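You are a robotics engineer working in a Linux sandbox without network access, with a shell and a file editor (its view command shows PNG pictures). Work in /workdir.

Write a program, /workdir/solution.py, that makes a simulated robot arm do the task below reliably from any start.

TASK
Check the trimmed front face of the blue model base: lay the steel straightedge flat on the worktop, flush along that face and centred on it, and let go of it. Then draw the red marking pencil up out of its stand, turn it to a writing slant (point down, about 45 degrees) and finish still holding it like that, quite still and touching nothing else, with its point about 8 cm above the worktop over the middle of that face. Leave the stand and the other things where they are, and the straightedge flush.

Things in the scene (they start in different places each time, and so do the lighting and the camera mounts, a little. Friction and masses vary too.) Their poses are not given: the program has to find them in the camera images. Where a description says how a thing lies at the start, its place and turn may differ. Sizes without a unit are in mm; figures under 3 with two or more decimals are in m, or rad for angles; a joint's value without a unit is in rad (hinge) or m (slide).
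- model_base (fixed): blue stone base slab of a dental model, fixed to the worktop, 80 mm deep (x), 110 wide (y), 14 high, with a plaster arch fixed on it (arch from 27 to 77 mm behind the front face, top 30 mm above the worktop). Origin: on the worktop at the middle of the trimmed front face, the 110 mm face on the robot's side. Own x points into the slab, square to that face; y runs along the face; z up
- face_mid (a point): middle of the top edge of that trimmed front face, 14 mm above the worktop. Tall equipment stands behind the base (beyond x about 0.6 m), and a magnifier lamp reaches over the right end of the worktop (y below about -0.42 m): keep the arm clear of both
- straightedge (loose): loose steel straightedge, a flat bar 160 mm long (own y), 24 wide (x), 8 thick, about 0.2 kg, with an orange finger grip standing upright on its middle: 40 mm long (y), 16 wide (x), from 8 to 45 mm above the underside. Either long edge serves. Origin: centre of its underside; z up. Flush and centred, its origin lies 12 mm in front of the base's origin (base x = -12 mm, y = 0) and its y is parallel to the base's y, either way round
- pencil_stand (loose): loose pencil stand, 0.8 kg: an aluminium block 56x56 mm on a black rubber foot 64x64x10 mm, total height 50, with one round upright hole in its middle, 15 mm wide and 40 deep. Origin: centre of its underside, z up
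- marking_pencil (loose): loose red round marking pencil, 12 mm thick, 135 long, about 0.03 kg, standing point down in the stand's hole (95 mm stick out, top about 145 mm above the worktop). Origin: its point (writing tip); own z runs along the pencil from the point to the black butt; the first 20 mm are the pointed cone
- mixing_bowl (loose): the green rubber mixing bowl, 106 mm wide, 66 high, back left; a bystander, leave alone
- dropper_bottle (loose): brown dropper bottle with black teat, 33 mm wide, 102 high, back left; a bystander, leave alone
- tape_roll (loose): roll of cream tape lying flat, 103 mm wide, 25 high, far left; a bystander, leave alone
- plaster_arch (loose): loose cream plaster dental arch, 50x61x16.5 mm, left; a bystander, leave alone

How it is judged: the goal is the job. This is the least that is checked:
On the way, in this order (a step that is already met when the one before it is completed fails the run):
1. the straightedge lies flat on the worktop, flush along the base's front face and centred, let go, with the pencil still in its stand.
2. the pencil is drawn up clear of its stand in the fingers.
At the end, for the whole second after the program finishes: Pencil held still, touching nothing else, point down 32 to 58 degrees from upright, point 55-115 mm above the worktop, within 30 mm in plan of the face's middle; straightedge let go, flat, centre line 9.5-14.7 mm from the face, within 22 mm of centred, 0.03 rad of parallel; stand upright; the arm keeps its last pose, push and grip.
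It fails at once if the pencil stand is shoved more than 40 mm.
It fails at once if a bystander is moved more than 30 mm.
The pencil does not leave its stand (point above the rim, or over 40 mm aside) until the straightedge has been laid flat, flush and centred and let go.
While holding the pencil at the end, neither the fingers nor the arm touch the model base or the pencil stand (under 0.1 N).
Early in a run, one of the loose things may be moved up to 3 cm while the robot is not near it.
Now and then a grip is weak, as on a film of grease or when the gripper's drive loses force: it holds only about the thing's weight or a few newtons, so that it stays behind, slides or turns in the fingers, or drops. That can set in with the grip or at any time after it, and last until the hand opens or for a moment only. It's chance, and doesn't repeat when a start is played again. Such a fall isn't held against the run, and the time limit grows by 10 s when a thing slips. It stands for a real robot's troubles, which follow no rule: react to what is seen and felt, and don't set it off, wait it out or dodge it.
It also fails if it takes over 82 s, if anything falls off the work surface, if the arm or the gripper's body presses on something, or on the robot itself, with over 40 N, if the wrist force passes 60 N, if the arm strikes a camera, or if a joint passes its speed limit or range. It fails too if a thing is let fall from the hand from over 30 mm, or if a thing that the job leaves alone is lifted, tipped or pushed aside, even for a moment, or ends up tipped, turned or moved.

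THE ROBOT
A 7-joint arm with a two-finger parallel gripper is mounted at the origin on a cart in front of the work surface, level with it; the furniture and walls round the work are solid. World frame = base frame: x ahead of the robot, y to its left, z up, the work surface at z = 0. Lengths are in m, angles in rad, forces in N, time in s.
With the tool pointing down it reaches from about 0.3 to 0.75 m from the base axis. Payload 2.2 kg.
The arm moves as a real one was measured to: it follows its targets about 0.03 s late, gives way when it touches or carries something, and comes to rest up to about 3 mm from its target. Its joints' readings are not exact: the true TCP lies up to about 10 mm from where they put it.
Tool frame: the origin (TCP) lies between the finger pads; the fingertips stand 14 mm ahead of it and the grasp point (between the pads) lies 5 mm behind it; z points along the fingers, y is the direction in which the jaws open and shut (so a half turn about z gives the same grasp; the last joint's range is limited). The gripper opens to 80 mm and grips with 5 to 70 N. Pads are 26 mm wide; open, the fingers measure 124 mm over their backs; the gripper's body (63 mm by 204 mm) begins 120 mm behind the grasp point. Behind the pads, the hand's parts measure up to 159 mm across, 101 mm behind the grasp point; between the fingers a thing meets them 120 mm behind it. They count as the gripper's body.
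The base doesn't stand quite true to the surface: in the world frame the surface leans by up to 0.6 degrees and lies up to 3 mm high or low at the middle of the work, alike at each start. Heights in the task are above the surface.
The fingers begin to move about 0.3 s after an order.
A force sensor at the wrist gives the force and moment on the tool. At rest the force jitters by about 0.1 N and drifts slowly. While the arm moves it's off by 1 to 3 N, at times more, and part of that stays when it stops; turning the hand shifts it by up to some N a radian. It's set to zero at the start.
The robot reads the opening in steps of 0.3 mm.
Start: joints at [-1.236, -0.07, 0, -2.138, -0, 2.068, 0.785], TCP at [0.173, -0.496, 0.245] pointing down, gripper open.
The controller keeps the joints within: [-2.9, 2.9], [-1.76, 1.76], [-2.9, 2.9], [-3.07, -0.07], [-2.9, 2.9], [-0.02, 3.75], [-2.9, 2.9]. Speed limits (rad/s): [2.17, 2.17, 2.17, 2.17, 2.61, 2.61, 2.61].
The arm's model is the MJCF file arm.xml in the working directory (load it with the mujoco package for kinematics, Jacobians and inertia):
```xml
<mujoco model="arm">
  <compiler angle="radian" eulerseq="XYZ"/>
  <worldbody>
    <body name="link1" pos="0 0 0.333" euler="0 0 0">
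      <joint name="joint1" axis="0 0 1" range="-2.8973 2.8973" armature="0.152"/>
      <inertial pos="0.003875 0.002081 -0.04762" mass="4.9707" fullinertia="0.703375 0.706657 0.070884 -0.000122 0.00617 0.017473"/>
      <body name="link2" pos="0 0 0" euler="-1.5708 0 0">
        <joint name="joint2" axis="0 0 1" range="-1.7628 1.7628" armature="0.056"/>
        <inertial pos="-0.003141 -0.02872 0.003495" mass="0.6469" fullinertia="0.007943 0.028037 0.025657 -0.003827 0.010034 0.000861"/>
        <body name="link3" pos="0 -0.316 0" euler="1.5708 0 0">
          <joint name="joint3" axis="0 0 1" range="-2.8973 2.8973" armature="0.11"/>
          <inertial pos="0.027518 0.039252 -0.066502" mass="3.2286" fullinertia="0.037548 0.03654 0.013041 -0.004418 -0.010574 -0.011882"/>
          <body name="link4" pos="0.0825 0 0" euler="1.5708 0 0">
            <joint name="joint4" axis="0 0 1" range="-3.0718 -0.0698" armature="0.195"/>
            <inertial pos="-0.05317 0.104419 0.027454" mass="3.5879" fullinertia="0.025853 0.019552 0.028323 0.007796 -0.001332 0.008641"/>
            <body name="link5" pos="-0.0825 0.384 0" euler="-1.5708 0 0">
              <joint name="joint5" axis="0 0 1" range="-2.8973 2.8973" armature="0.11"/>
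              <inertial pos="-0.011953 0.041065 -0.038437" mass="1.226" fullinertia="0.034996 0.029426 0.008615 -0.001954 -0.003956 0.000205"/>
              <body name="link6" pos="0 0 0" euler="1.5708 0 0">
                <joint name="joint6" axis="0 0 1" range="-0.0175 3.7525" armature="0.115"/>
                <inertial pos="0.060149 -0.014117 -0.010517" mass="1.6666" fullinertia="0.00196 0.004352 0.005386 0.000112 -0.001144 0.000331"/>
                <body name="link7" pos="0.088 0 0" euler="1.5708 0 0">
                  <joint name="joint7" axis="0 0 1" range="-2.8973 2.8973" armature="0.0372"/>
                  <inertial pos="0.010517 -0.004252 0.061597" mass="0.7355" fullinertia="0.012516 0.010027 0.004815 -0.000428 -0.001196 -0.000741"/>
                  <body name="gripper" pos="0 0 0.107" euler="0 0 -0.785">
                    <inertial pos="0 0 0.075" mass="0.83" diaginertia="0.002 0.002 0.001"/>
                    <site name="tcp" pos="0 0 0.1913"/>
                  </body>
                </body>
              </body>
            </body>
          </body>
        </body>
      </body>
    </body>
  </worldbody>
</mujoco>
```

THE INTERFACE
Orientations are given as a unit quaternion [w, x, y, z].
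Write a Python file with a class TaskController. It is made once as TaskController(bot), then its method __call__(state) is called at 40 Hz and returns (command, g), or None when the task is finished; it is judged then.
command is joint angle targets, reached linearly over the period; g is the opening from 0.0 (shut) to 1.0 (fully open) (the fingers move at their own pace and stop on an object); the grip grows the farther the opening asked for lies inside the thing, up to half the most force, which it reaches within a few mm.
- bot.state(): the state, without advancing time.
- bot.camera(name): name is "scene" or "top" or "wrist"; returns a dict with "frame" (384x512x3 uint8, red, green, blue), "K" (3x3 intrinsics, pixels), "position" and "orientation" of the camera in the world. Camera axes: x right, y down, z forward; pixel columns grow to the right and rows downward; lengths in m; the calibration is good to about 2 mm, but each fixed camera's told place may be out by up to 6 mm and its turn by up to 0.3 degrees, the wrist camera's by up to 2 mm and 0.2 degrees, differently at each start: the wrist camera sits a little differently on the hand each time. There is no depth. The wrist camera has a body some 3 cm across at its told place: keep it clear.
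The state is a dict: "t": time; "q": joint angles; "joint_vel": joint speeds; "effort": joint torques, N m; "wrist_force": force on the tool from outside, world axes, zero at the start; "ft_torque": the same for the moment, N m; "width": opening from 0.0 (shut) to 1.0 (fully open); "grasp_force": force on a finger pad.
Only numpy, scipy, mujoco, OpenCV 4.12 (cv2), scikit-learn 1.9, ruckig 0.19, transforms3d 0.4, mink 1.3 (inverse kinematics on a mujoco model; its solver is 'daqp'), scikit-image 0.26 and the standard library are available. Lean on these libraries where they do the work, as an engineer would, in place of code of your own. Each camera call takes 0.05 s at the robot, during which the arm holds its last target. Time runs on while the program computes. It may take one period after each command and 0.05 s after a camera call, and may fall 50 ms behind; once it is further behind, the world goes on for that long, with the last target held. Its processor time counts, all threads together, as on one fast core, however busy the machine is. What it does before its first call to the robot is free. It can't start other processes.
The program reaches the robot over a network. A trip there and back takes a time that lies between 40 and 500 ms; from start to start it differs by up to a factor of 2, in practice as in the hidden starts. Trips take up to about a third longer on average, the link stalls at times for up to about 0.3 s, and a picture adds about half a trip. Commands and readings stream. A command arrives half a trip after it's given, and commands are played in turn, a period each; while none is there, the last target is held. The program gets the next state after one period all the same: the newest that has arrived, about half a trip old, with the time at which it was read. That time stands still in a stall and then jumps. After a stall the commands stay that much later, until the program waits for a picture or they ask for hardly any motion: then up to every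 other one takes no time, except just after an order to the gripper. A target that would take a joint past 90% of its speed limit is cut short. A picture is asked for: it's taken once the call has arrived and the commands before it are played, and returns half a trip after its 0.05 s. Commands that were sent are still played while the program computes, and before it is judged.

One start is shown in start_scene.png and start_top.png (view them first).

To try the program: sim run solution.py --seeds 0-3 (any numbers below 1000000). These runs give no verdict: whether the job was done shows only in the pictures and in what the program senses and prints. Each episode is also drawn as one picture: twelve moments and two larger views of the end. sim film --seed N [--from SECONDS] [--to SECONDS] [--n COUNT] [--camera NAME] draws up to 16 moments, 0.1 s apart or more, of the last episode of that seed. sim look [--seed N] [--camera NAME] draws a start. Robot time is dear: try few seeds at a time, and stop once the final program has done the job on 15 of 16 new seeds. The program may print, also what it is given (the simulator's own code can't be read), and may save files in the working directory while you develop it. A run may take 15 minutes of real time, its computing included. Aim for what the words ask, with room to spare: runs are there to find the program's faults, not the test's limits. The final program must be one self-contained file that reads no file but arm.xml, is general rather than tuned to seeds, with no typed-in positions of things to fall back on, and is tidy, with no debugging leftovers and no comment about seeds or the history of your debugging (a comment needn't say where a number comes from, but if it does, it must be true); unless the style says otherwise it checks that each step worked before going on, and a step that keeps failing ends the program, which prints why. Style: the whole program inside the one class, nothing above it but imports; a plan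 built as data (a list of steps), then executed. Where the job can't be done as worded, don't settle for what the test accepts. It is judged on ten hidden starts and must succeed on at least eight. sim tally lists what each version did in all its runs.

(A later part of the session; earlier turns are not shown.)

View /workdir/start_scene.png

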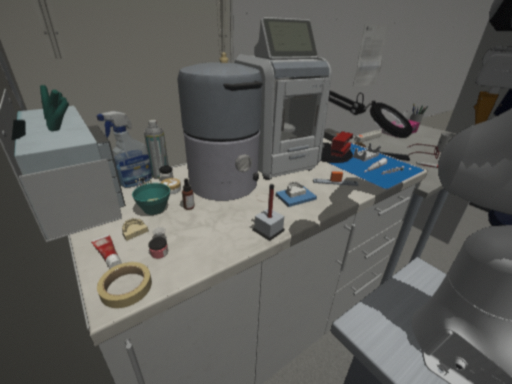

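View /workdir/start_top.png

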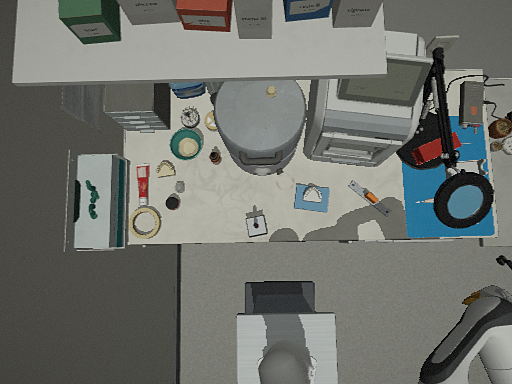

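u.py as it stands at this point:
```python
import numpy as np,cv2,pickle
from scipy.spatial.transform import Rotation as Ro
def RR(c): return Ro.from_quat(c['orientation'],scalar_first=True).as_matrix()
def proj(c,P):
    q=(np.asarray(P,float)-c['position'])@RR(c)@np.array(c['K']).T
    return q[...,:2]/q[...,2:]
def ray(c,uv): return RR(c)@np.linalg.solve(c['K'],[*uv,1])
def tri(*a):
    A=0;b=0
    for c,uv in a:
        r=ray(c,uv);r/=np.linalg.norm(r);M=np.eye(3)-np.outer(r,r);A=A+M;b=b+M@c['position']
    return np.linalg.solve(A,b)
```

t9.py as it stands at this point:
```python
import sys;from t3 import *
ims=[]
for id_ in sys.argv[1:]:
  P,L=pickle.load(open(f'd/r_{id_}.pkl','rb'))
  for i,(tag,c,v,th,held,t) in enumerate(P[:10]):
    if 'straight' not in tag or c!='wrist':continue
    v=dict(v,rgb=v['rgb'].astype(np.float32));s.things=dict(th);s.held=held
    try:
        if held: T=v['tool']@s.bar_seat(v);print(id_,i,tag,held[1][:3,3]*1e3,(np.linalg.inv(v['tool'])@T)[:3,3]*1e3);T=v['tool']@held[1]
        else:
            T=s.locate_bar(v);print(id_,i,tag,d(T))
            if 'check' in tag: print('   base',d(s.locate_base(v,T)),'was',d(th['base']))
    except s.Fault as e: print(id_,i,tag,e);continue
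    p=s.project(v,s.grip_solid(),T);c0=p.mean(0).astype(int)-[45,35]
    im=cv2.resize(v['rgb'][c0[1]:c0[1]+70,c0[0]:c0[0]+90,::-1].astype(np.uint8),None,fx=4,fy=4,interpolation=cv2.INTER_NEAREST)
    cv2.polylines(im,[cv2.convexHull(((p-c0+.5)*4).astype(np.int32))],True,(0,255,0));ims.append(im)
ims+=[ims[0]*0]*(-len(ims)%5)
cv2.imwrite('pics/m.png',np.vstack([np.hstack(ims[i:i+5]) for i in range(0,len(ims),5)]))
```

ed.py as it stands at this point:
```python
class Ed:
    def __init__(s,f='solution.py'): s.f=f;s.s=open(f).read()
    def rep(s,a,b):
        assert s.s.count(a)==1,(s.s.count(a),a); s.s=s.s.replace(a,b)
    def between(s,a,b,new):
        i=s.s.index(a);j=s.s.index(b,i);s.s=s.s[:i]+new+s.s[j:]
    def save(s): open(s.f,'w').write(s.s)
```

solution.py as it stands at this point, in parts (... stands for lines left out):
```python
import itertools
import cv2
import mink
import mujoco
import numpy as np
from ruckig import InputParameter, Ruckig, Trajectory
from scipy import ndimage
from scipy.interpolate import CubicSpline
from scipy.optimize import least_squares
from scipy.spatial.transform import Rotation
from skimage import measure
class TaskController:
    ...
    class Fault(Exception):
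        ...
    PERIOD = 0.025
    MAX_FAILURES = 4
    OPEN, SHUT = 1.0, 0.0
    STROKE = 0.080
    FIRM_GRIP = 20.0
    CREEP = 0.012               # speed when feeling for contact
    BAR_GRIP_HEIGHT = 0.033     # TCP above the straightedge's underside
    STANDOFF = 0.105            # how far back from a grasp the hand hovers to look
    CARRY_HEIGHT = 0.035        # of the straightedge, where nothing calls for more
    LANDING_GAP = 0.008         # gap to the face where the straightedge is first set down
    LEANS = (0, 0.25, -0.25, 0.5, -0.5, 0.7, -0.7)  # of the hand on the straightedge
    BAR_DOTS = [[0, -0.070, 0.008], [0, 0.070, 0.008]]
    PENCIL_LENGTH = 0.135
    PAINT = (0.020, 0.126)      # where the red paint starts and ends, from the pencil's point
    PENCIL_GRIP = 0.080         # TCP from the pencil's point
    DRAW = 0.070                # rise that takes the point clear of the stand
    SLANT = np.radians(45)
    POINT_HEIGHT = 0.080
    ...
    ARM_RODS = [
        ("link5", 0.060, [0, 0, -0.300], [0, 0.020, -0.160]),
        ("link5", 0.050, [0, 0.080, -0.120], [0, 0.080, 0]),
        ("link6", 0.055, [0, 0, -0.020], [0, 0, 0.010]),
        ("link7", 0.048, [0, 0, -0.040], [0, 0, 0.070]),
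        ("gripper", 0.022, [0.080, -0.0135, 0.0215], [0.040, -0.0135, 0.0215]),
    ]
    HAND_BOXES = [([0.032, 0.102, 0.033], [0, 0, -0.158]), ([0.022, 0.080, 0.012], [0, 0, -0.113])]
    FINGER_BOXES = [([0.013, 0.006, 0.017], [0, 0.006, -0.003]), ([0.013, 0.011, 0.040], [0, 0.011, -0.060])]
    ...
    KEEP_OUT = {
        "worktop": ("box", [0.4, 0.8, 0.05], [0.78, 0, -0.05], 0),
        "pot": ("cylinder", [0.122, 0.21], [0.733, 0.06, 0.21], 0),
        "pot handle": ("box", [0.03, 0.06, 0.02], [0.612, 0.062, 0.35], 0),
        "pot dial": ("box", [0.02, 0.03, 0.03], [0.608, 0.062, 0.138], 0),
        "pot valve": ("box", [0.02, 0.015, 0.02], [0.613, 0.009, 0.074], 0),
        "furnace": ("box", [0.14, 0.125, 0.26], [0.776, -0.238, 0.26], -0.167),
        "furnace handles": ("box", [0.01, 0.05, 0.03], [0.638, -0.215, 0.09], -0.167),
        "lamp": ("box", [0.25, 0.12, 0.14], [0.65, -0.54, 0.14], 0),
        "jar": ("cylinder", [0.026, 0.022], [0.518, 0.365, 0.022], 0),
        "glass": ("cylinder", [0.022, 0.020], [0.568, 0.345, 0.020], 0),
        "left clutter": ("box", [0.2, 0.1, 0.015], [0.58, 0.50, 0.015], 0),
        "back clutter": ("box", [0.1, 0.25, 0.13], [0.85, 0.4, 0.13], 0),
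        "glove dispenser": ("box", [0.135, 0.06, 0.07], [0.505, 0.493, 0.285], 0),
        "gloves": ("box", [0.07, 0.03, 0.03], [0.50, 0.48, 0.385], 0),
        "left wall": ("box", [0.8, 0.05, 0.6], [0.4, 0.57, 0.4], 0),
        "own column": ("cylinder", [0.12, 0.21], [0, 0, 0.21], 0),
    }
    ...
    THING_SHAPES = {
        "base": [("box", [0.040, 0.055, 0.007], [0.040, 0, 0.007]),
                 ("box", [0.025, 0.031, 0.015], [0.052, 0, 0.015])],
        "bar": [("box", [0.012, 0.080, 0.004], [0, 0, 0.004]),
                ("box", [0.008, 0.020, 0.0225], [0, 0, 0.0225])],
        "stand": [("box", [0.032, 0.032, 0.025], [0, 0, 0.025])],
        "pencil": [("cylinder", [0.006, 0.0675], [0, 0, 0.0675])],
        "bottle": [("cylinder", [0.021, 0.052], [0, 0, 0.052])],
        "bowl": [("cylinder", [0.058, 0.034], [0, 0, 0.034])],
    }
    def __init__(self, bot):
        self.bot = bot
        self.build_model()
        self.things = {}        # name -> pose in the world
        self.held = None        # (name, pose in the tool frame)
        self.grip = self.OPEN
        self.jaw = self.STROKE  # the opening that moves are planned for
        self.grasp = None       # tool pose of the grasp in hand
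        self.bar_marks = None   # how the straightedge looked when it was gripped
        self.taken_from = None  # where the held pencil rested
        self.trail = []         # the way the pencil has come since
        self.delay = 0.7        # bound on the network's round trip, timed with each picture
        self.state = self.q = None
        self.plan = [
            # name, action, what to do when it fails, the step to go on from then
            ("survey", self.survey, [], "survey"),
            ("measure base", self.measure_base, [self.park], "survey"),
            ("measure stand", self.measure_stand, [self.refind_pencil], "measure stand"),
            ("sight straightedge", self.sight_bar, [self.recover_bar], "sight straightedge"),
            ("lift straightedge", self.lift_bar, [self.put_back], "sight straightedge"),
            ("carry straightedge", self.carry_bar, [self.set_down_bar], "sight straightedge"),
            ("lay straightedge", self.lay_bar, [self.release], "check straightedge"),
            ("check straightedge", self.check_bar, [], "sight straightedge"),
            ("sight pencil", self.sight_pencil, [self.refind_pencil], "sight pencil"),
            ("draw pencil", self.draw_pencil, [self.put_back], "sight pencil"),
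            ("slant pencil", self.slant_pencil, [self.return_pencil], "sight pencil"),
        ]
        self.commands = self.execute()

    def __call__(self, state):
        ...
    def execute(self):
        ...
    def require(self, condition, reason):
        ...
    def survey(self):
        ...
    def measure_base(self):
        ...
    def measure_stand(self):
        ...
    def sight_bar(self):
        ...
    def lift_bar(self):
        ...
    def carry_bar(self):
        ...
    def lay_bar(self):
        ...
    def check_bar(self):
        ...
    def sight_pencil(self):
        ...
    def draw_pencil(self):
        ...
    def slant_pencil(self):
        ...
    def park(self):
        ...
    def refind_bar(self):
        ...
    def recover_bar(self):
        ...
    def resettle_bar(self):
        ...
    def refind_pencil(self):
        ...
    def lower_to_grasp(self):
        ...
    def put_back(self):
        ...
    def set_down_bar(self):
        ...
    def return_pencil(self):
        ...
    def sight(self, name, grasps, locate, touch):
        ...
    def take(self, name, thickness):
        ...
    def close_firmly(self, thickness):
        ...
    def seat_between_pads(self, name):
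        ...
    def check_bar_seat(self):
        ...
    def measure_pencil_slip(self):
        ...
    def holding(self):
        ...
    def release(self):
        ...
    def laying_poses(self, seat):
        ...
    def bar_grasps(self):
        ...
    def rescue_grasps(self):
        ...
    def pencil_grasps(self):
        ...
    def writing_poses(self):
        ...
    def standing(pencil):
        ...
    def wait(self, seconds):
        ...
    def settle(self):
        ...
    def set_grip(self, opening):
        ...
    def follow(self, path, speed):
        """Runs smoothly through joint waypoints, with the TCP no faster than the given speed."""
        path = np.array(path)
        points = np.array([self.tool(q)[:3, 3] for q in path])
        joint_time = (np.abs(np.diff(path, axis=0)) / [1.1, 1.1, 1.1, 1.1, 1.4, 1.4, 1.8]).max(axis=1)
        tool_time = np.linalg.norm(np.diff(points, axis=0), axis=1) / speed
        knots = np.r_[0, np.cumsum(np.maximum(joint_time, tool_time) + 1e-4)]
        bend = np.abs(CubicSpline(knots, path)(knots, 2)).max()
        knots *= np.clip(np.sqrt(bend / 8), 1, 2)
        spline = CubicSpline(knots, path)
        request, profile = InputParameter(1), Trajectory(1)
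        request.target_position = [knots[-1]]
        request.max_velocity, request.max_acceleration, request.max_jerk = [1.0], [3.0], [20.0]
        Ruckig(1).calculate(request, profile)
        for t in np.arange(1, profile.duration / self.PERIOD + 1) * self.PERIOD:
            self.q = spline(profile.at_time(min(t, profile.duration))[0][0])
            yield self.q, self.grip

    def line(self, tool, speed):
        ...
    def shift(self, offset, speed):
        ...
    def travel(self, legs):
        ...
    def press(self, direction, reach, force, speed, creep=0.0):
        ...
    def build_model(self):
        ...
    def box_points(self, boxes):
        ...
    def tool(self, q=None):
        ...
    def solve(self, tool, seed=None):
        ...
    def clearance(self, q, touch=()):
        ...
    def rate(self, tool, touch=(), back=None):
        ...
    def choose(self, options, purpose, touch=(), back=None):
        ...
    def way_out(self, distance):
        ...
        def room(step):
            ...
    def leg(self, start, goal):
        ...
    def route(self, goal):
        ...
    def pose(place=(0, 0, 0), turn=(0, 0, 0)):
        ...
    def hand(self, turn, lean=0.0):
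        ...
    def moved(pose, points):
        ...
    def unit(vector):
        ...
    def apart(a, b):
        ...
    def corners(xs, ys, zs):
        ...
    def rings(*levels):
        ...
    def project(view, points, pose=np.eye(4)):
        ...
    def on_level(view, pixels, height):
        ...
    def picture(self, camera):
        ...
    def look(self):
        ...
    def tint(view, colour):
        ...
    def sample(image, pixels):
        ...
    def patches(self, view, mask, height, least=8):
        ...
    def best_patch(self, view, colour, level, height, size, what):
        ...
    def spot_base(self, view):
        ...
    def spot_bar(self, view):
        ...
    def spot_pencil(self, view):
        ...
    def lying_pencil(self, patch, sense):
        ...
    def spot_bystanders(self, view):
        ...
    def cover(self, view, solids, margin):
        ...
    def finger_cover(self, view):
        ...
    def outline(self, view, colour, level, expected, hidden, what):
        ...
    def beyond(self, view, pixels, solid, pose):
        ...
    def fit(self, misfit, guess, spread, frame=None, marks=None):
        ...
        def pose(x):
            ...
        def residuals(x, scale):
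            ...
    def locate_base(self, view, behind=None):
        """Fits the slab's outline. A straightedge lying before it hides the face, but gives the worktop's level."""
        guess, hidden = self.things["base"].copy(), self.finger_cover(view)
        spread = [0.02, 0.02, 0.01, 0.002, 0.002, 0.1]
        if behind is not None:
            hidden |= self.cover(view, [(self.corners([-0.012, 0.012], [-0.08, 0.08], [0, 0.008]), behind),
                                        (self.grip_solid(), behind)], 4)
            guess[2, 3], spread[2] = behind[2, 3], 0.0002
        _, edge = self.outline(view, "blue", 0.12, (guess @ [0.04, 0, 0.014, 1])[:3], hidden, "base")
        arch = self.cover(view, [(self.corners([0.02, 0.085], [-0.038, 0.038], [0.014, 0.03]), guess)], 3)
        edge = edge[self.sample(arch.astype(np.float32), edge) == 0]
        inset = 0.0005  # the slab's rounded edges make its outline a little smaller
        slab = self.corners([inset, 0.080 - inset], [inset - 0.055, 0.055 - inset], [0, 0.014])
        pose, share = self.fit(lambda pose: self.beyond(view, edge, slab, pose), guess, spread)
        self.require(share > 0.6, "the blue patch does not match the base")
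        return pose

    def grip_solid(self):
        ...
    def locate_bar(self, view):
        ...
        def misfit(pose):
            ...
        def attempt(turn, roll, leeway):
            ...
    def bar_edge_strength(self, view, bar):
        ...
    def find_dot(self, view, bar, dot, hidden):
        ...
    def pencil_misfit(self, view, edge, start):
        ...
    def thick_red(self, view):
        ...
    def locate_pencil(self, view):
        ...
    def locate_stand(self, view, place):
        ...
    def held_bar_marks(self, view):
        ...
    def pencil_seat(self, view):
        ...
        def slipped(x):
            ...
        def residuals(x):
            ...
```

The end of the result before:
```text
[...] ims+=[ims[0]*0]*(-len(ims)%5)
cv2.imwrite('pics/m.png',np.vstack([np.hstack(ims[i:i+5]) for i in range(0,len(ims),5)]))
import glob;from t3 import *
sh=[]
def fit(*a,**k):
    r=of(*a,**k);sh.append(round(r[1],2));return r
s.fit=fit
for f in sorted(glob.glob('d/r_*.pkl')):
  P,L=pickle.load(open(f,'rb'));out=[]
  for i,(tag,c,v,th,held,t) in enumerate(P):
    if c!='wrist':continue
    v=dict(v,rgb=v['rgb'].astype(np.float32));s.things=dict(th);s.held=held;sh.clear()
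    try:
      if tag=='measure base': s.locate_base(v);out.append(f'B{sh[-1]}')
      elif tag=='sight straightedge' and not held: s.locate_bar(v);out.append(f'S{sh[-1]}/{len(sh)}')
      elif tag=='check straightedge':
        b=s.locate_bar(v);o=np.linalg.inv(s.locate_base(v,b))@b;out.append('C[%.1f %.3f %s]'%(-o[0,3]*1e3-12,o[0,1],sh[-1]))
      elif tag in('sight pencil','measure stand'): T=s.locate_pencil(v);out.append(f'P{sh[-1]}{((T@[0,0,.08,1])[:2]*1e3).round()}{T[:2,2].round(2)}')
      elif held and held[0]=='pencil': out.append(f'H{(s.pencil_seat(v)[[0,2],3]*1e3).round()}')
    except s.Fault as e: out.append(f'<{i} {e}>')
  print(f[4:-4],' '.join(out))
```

```bash
cd /workdir && cat > t9.py <<'EOF'
from u import *
from solution import TaskController
s=TaskController(None)
P,L=pickle.load(open('d/r_36589.pkl','rb'))
tag,c,v,th,held,t=P[1]
print(tag,c)
v=dict(v,rgb=v['rgb'].astype(np.float32));s.things=dict(th)
t=s.tint(v,'blue')
for p in [(130,250),(140,335),(180,335),(190,250),(195,330),(170,240),(160,345)]: print(p,v['rgb'][p],t[p])
hid=s.finger_cover(v)
_,e=s.outline(v,'blue',.12,(th['base']@[.04,0,.014,1])[:3],hid,'b')
im=cv2.resize(v['rgb'][80:230,200:380,::-1].astype(np.uint8),None,fx=4,fy=4,interpolation=cv2.INTER_NEAREST)
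for p in e: cv2.circle(im,tuple(((p-[200,80]+.5)*4).astype(int)),1,(0,0,255),-1)
tt=cv2.resize((t[80:230,200:380]*600).clip(0,255).astype(np.uint8),None,fx=4,fy=4,interpolation=cv2.INTER_NEAREST)
cv2.imwrite('pics/m.png',np.hstack([im,cv2.cvtColor(tt,cv2.COLOR_GRAY2BGR)]))
EOF
python t9.py; cat t3.py | head -40
```

View /workdir/pics/m.png

```text
measure base wrist
(130, 250) [124. 164. 188.] 0.25678378
(140, 335) [110. 154. 182.] 0.29677185
(180, 335) [104. 152. 179.] 0.30628338
(190, 250) [102. 141. 167.] 0.27952608
(195, 330) [ 81. 123. 149.] 0.29071972
(170, 240) [125. 166. 190.] 0.25276014
(160, 345) [108. 153. 181.] 0.3025312
from u import *
import time,sys
from solution import TaskController as TC
np.set_printoptions(precision=4,suppress=True,linewidth=170)
s=TC(None)
def V(c,w=.08):
    T=np.eye(4);T[:3,:3]=RR(c);T[:3,3]=c['position'];v=dict(rgb=c['frame'].astype(np.float32),K=np.array(c['K']),pose=T,width=w)
    if 'tcp' in c: t=np.eye(4);t[:3,3],t[:3,:3]=c['tcp'];v['tool']=t
    return v
def d(T): return f"{T[:3,3]*1e3} yaw {np.arctan2(T[1,0],T[0,0]):.4f} z {T[:3,2]}"
of=s.fit
def fit(*a,**k):
    r=of(*a,**k);print('     share %.2f'%r[1],end='');return r
s.fit=fit
if __name__=='__main__':
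  for i in (5434,6367):
    P,L=pickle.load(open(f'd/p1_{i}.pkl','rb'));P=dict(P)
    v=V(P['top']);t=time.time();s.things=dict(base=s.spot_base(v),bar=s.spot_bar(v),**s.spot_pencil(v));s.things.update(s.spot_bystanders(v));print(time.time()-t)
    for k,T in s.things.items():print(k,d(T))
    for n,f,tags in (('base',s.locate_base,['base_hi','base','edge']),('bar',s.locate_bar,['base_hi','edge','edge_lo','edge_at','after']),('pencil',s.locate_pencil,['pen_far','pen'])):
        for tag in tags:
            t=time.time()
            try: T=f(V(P[tag]));print(n,tag,d(T),'%.2fs'%(time.time()-t));s.things[n]=T
            except s.Fault as e: print(n,tag,e)
  o=pickle.load(open('d/p0.pkl','rb'))['top'];tiles=[]
  for k,i in enumerate(list(range(1,9))+list(range(11,43))):
    im=cv2.imread(f'pics/look_{i}.png');c=dict(o,frame=im[...,::-1]);v=V(c)
    try:
        s.things=dict(base=s.spot_base(v),bar=s.spot_bar(v));s.things.update(s.spot_pencil(v));s.things.update(s.spot_bystanders(v))
    except s.Fault as e: print(k,e)
    im=cv2.resize(im[125:255,150:430],None,fx=1.7,fy=1.7)
    f=lambda p,T:tuple(((s.project(v,np.array(p),T)-[150,125]+.5)*1.7).astype(int))
    for n,T in s.things.items():
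        if n in('base','bar'):cv2.line(im,f([0,-.08,0],T),f([0,.08,0],T),(0,0,255))
        elif n!='pencil':cv2.circle(im,f([0,0,.05],T),14,dict(stand=(255,0,255),bottle=(0,255,255),bowl=(255,0,0))[n],2)
    tiles.append(im)
  cv2.imwrite('pics/m.png',np.vstack([np.hstack(tiles[i:i+4]) for i in range(0,40,4)]))
```

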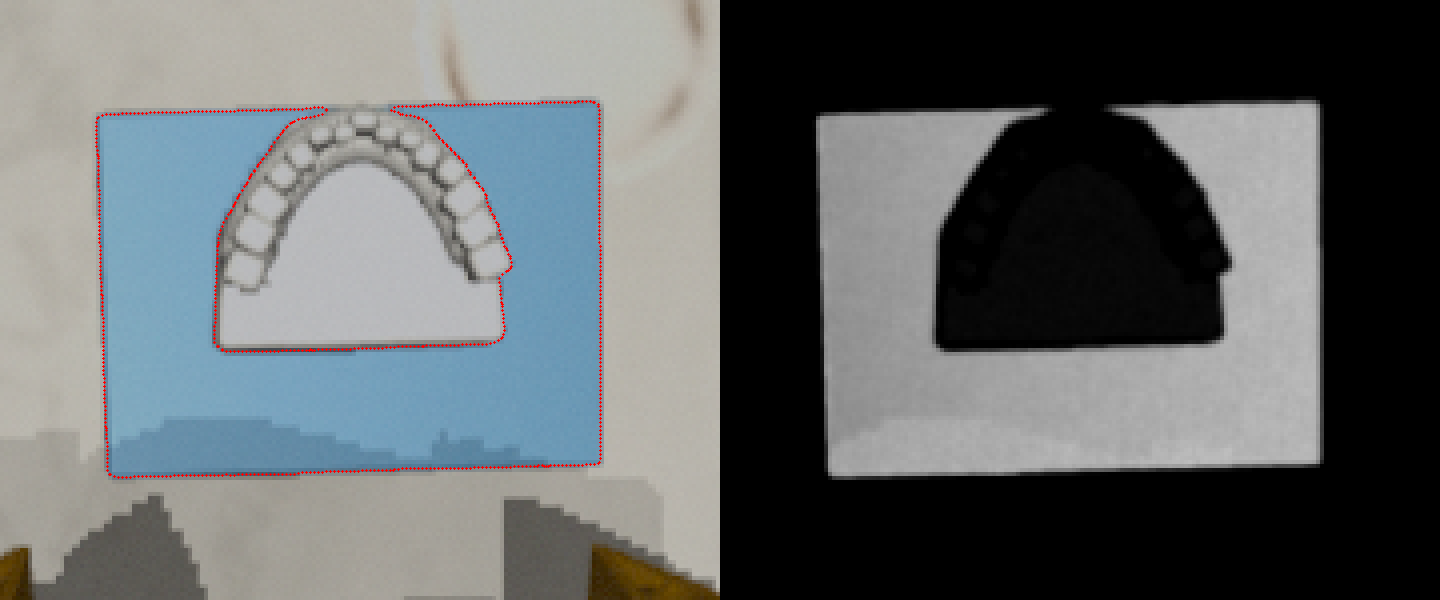

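```bash
cd /workdir && cat >> t9.py <<'EOF'
of=s.fit
def fit(m,g,*a,**k):
    r=of(m,g,*a,**k);print('guess',g[:3,3],np.arctan2(g[1,0],g[0,0]),'fit',r[0][:3,3],np.arctan2(r[0][1,0],r[0][0,0]),r[1],np.percentile(m(r[0]),[0,10,30,50,70,90,100]).round(1),len(m(g)));return r
s.fit=fit
try: s.locate_base(v)
except s.Fault as e: print(e)
print(s.on_level(v,np.array([[224,108],[350,105],[227,199],[350,196]]),.014))
print(th)
top=P[0][2];top=dict(top,rgb=top['rgb'].astype(np.float32))
p=s.best_patch(top,'blue',.11,.012,[.08,.11],'b');print(p['centre'],p['size'],p['across'])
cv2.imwrite('pics/m.png',np.hstack([cv2.resize(top['rgb'][150:250,200:320,::-1].astype(np.uint8),None,fx=6,fy=6,interpolation=0),cv2.cvtColor(cv2.resize((s.tint(top,'blue')[150:250,200:320]>.11).astype(np.uint8)*255,None,fx=6,fy=6,interpolation=0),8)]))
EOF
python t9.py
```

View /workdir/pics/m.png

```text
measure base wrist
(130, 250) [124. 164. 188.] 0.25678378
(140, 335) [110. 154. 182.] 0.29677185
(180, 335) [104. 152. 179.] 0.30628338
(190, 250) [102. 141. 167.] 0.27952608
(195, 330) [ 81. 123. 149.] 0.29071972
(170, 240) [125. 166. 190.] 0.25276014
(160, 345) [108. 153. 181.] 0.3025312
guess [0.48932492 0.05361099 0.        ] -0.03403573136343052 fit [0.48605103 0.05540993 0.00290432] -0.009716444262774926 0.4318840579710145 [-22.   -4.1  -0.    0.1  18.2  24.3  24.5] 345
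the blue patch does not match the base
[[ 0.566549    0.08770181  0.014     ]
 [ 0.56504129 -0.02247584  0.014     ]
 [ 0.48652731  0.0884816   0.014     ]
 [ 0.48514252 -0.02127145  0.014     ]]
{'base': array([[ 0.99942084,  0.03402916,  0.        ,  0.48932492],
       [-0.03402916,  0.99942084,  0.        ,  0.05361099],
       [ 0.        ,  0.        ,  1.        ,  0.        ],
       [ 0.        ,  0.        ,  0.        ,  1.        ]]), 'bar': array([[ 0.74905414,  0.66250879,  0.        ,  0.48956992],
       [-0.66250879,  0.74905414,  0.        ,  0.18255864],
       [ 0.        ,  0.        ,  1.        ,  0.        ],
       [ 0.        ,  0.        ,  0.        ,  1.        ]]), 'stand': array([[ 1.   ,  0.   ,  0.   ,  0.504],
       [ 0.   ,  1.   ,  0.   , -0.267],
       [ 0.   ,  0.   ,  1.   ,  0.   ],
       [ 0.   ,  0.   ,  0.   ,  1.   ]]), 'pencil': array([[ 1.   ,  0.   ,  0.   ,  0.504],
       [ 0.   ,  1.   ,  0.   , -0.267],
       [ 0.   ,  0.   ,  1.   ,  0.01 ],
       [ 0.   ,  0.   ,  0.   ,  1.   ]]), 'bowl': array([[1.        , 0.        , 0.        , 0.69789447],
       [0.        , 1.        , 0.        , 0.33584369],
       [0.        , 0.        , 1.        , 0.        ],
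       [0.        , 0.        , 0.        , 1.        ]]), 'bottle': array([[1.   , 0.   , 0.   , 0.678],
       [0.   , 1.   , 0.   , 0.237],
       [0.   , 0.   , 1.   , 0.   ],
       [0.   , 0.   , 0.   , 1.   ]])}
[0.52930176 0.05224982 0.        ] [0.07738452 0.10749801] -0.03403573136343052
```

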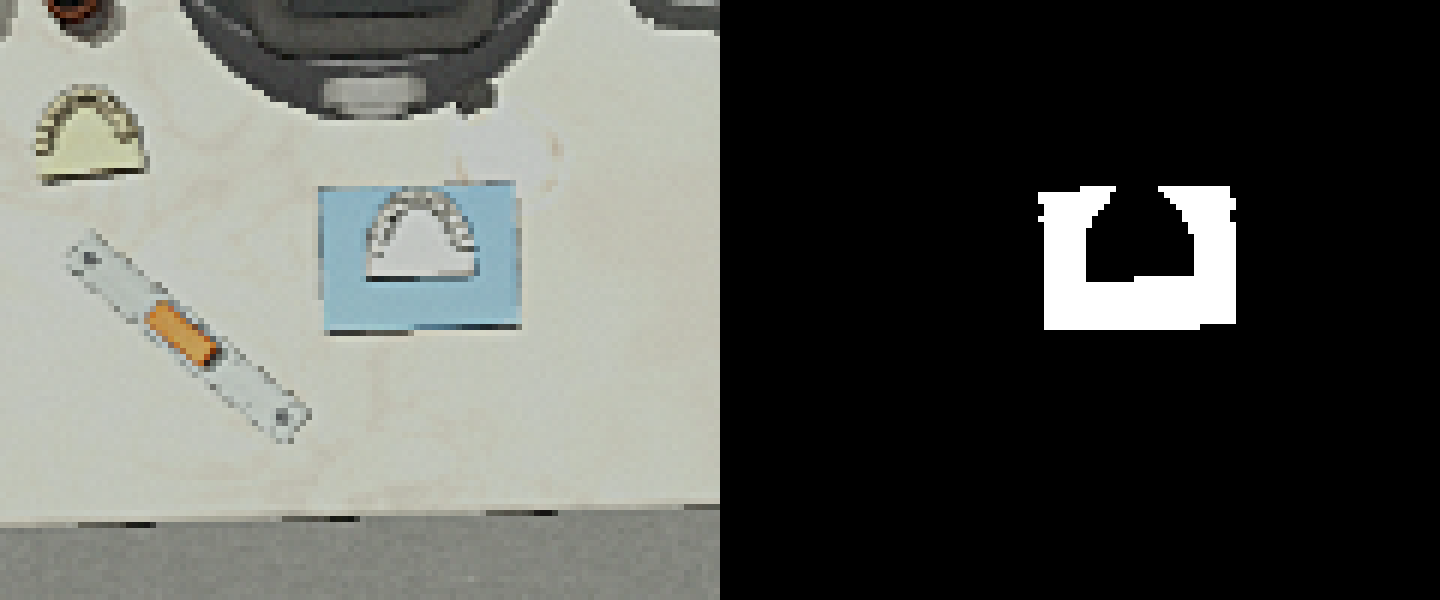

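```bash
cd /workdir && cat > e_b.py <<'EOF'
from ed import Ed
e=Ed()
e.rep('''        _, edge = self.outline(view, "blue", 0.12, (guess @ [0.04, 0, 0.014, 1])[:3], hidden, "base")
''','''        middle = (guess @ [0.04, 0, 0.014, 1])[:3]
        patch, edge = self.outline(view, "blue", 0.12, middle, hidden, "base")
        if behind is None:
            guess[:2, 3] += (patch["centre"] - middle)[:2]
''')
e.rep('[1.1, 1.1, 1.1, 1.1, 1.4, 1.4, 1.8]','[1.1, 1.1, 1.1, 1.1, 1.35, 1.35, 1.5]')
e.save()
EOF
python e_b.py; cat > reg2.py <<'EOF'
import glob;from t3 import *
sh=[]
def fit(*a,**k):
    r=of(*a,**k);sh.append(round(r[1],2));return r
s.fit=fit
rng=np.random.default_rng(0)
from collections import Counter
C=Counter()
for f in sorted(glob.glob('d/r_*.pkl')):
  P,L=pickle.load(open(f,'rb'));out=[]
  for i,(tag,c,v,th,held,t) in enumerate(P):
    if c!='wrist':continue
    v=dict(v,rgb=v['rgb'].astype(np.float32));s.held=held
    if tag=='measure base': n,fn,amp,pt='base',s.locate_base,(.025,.08),[0,0,0,1]
    elif tag=='sight straightedge' and not held: n,fn,amp,pt='bar',s.locate_bar,(.035,.2),[0,0,0,1]
    elif tag=='check straightedge': n,fn,amp,pt='base',lambda v:s.locate_base(v,s.locate_bar(v)),(.006,.02),[0,0,0,1]
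    elif tag in('sight pencil','measure stand'): n,fn,amp,pt='pencil',s.locate_pencil,(.03,0),[0,0,.08,1]
    else: continue
    s.things=dict(th)
    try: ref=fn(v)
    except s.Fault as e: out.append(f'<{i} {e}>');continue
    if tag=='measure base': out.append(f'B{sh[-1]} d{((ref-th[n])[:3,3]*1e3).round()}')
    for k in range(6):
        a=rng.uniform(0,7);s.things=dict(th)
        s.things[n]=s.pose([amp[0]*np.cos(a),amp[0]*np.sin(a),0])@ref@s.pose(turn=[0,0,rng.uniform(-1,1)*amp[1]])
        if tag=='measure base': s.things[n][2,3]=0
        C[tag]+=1
        try:
            e=np.linalg.norm((fn(v)-ref)@pt)
            if e>.0015: out.append(f'[{i} {tag} e{e*1e3:.1f}]');C[tag,'off']+=1
        except s.Fault as e: out.append(f'[{i} {tag} F]');C[tag,'F']+=1
  print(f[4:-4],' '.join(out))
print(C)
EOF
OMP_NUM_THREADS=1 python reg2.py
```

```text
15487 B1.0 d[-4. -5.  3.]
36589 B1.0 d[ -3. -19.   3.] B1.0 d[ -3. -19.   3.] B1.0 d[ -3. -19.   3.] B1.0 d[ -3. -19.   3.]
44880 B1.0 d[-6. -7.  2.]
56418 B1.0 d[ 4. -3.  3.]
67933 B1.0 d[  0. -10.   4.]
68287 B1.0 d[  0. -15.   4.]
78249 B1.0 d[-0. -1.  3.]
78589 B1.0 d[-6. -6.  2.]
80242 B1.0 d[ 1. -4.  2.]
8389 B1.0 d[  3. -13.   2.]
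97950 B1.0 d[ -6. -10.   3.]
Counter({'sight straightedge': 144, 'sight pencil': 90, 'measure base': 84, 'check straightedge': 48, 'measure stand': 6})
```

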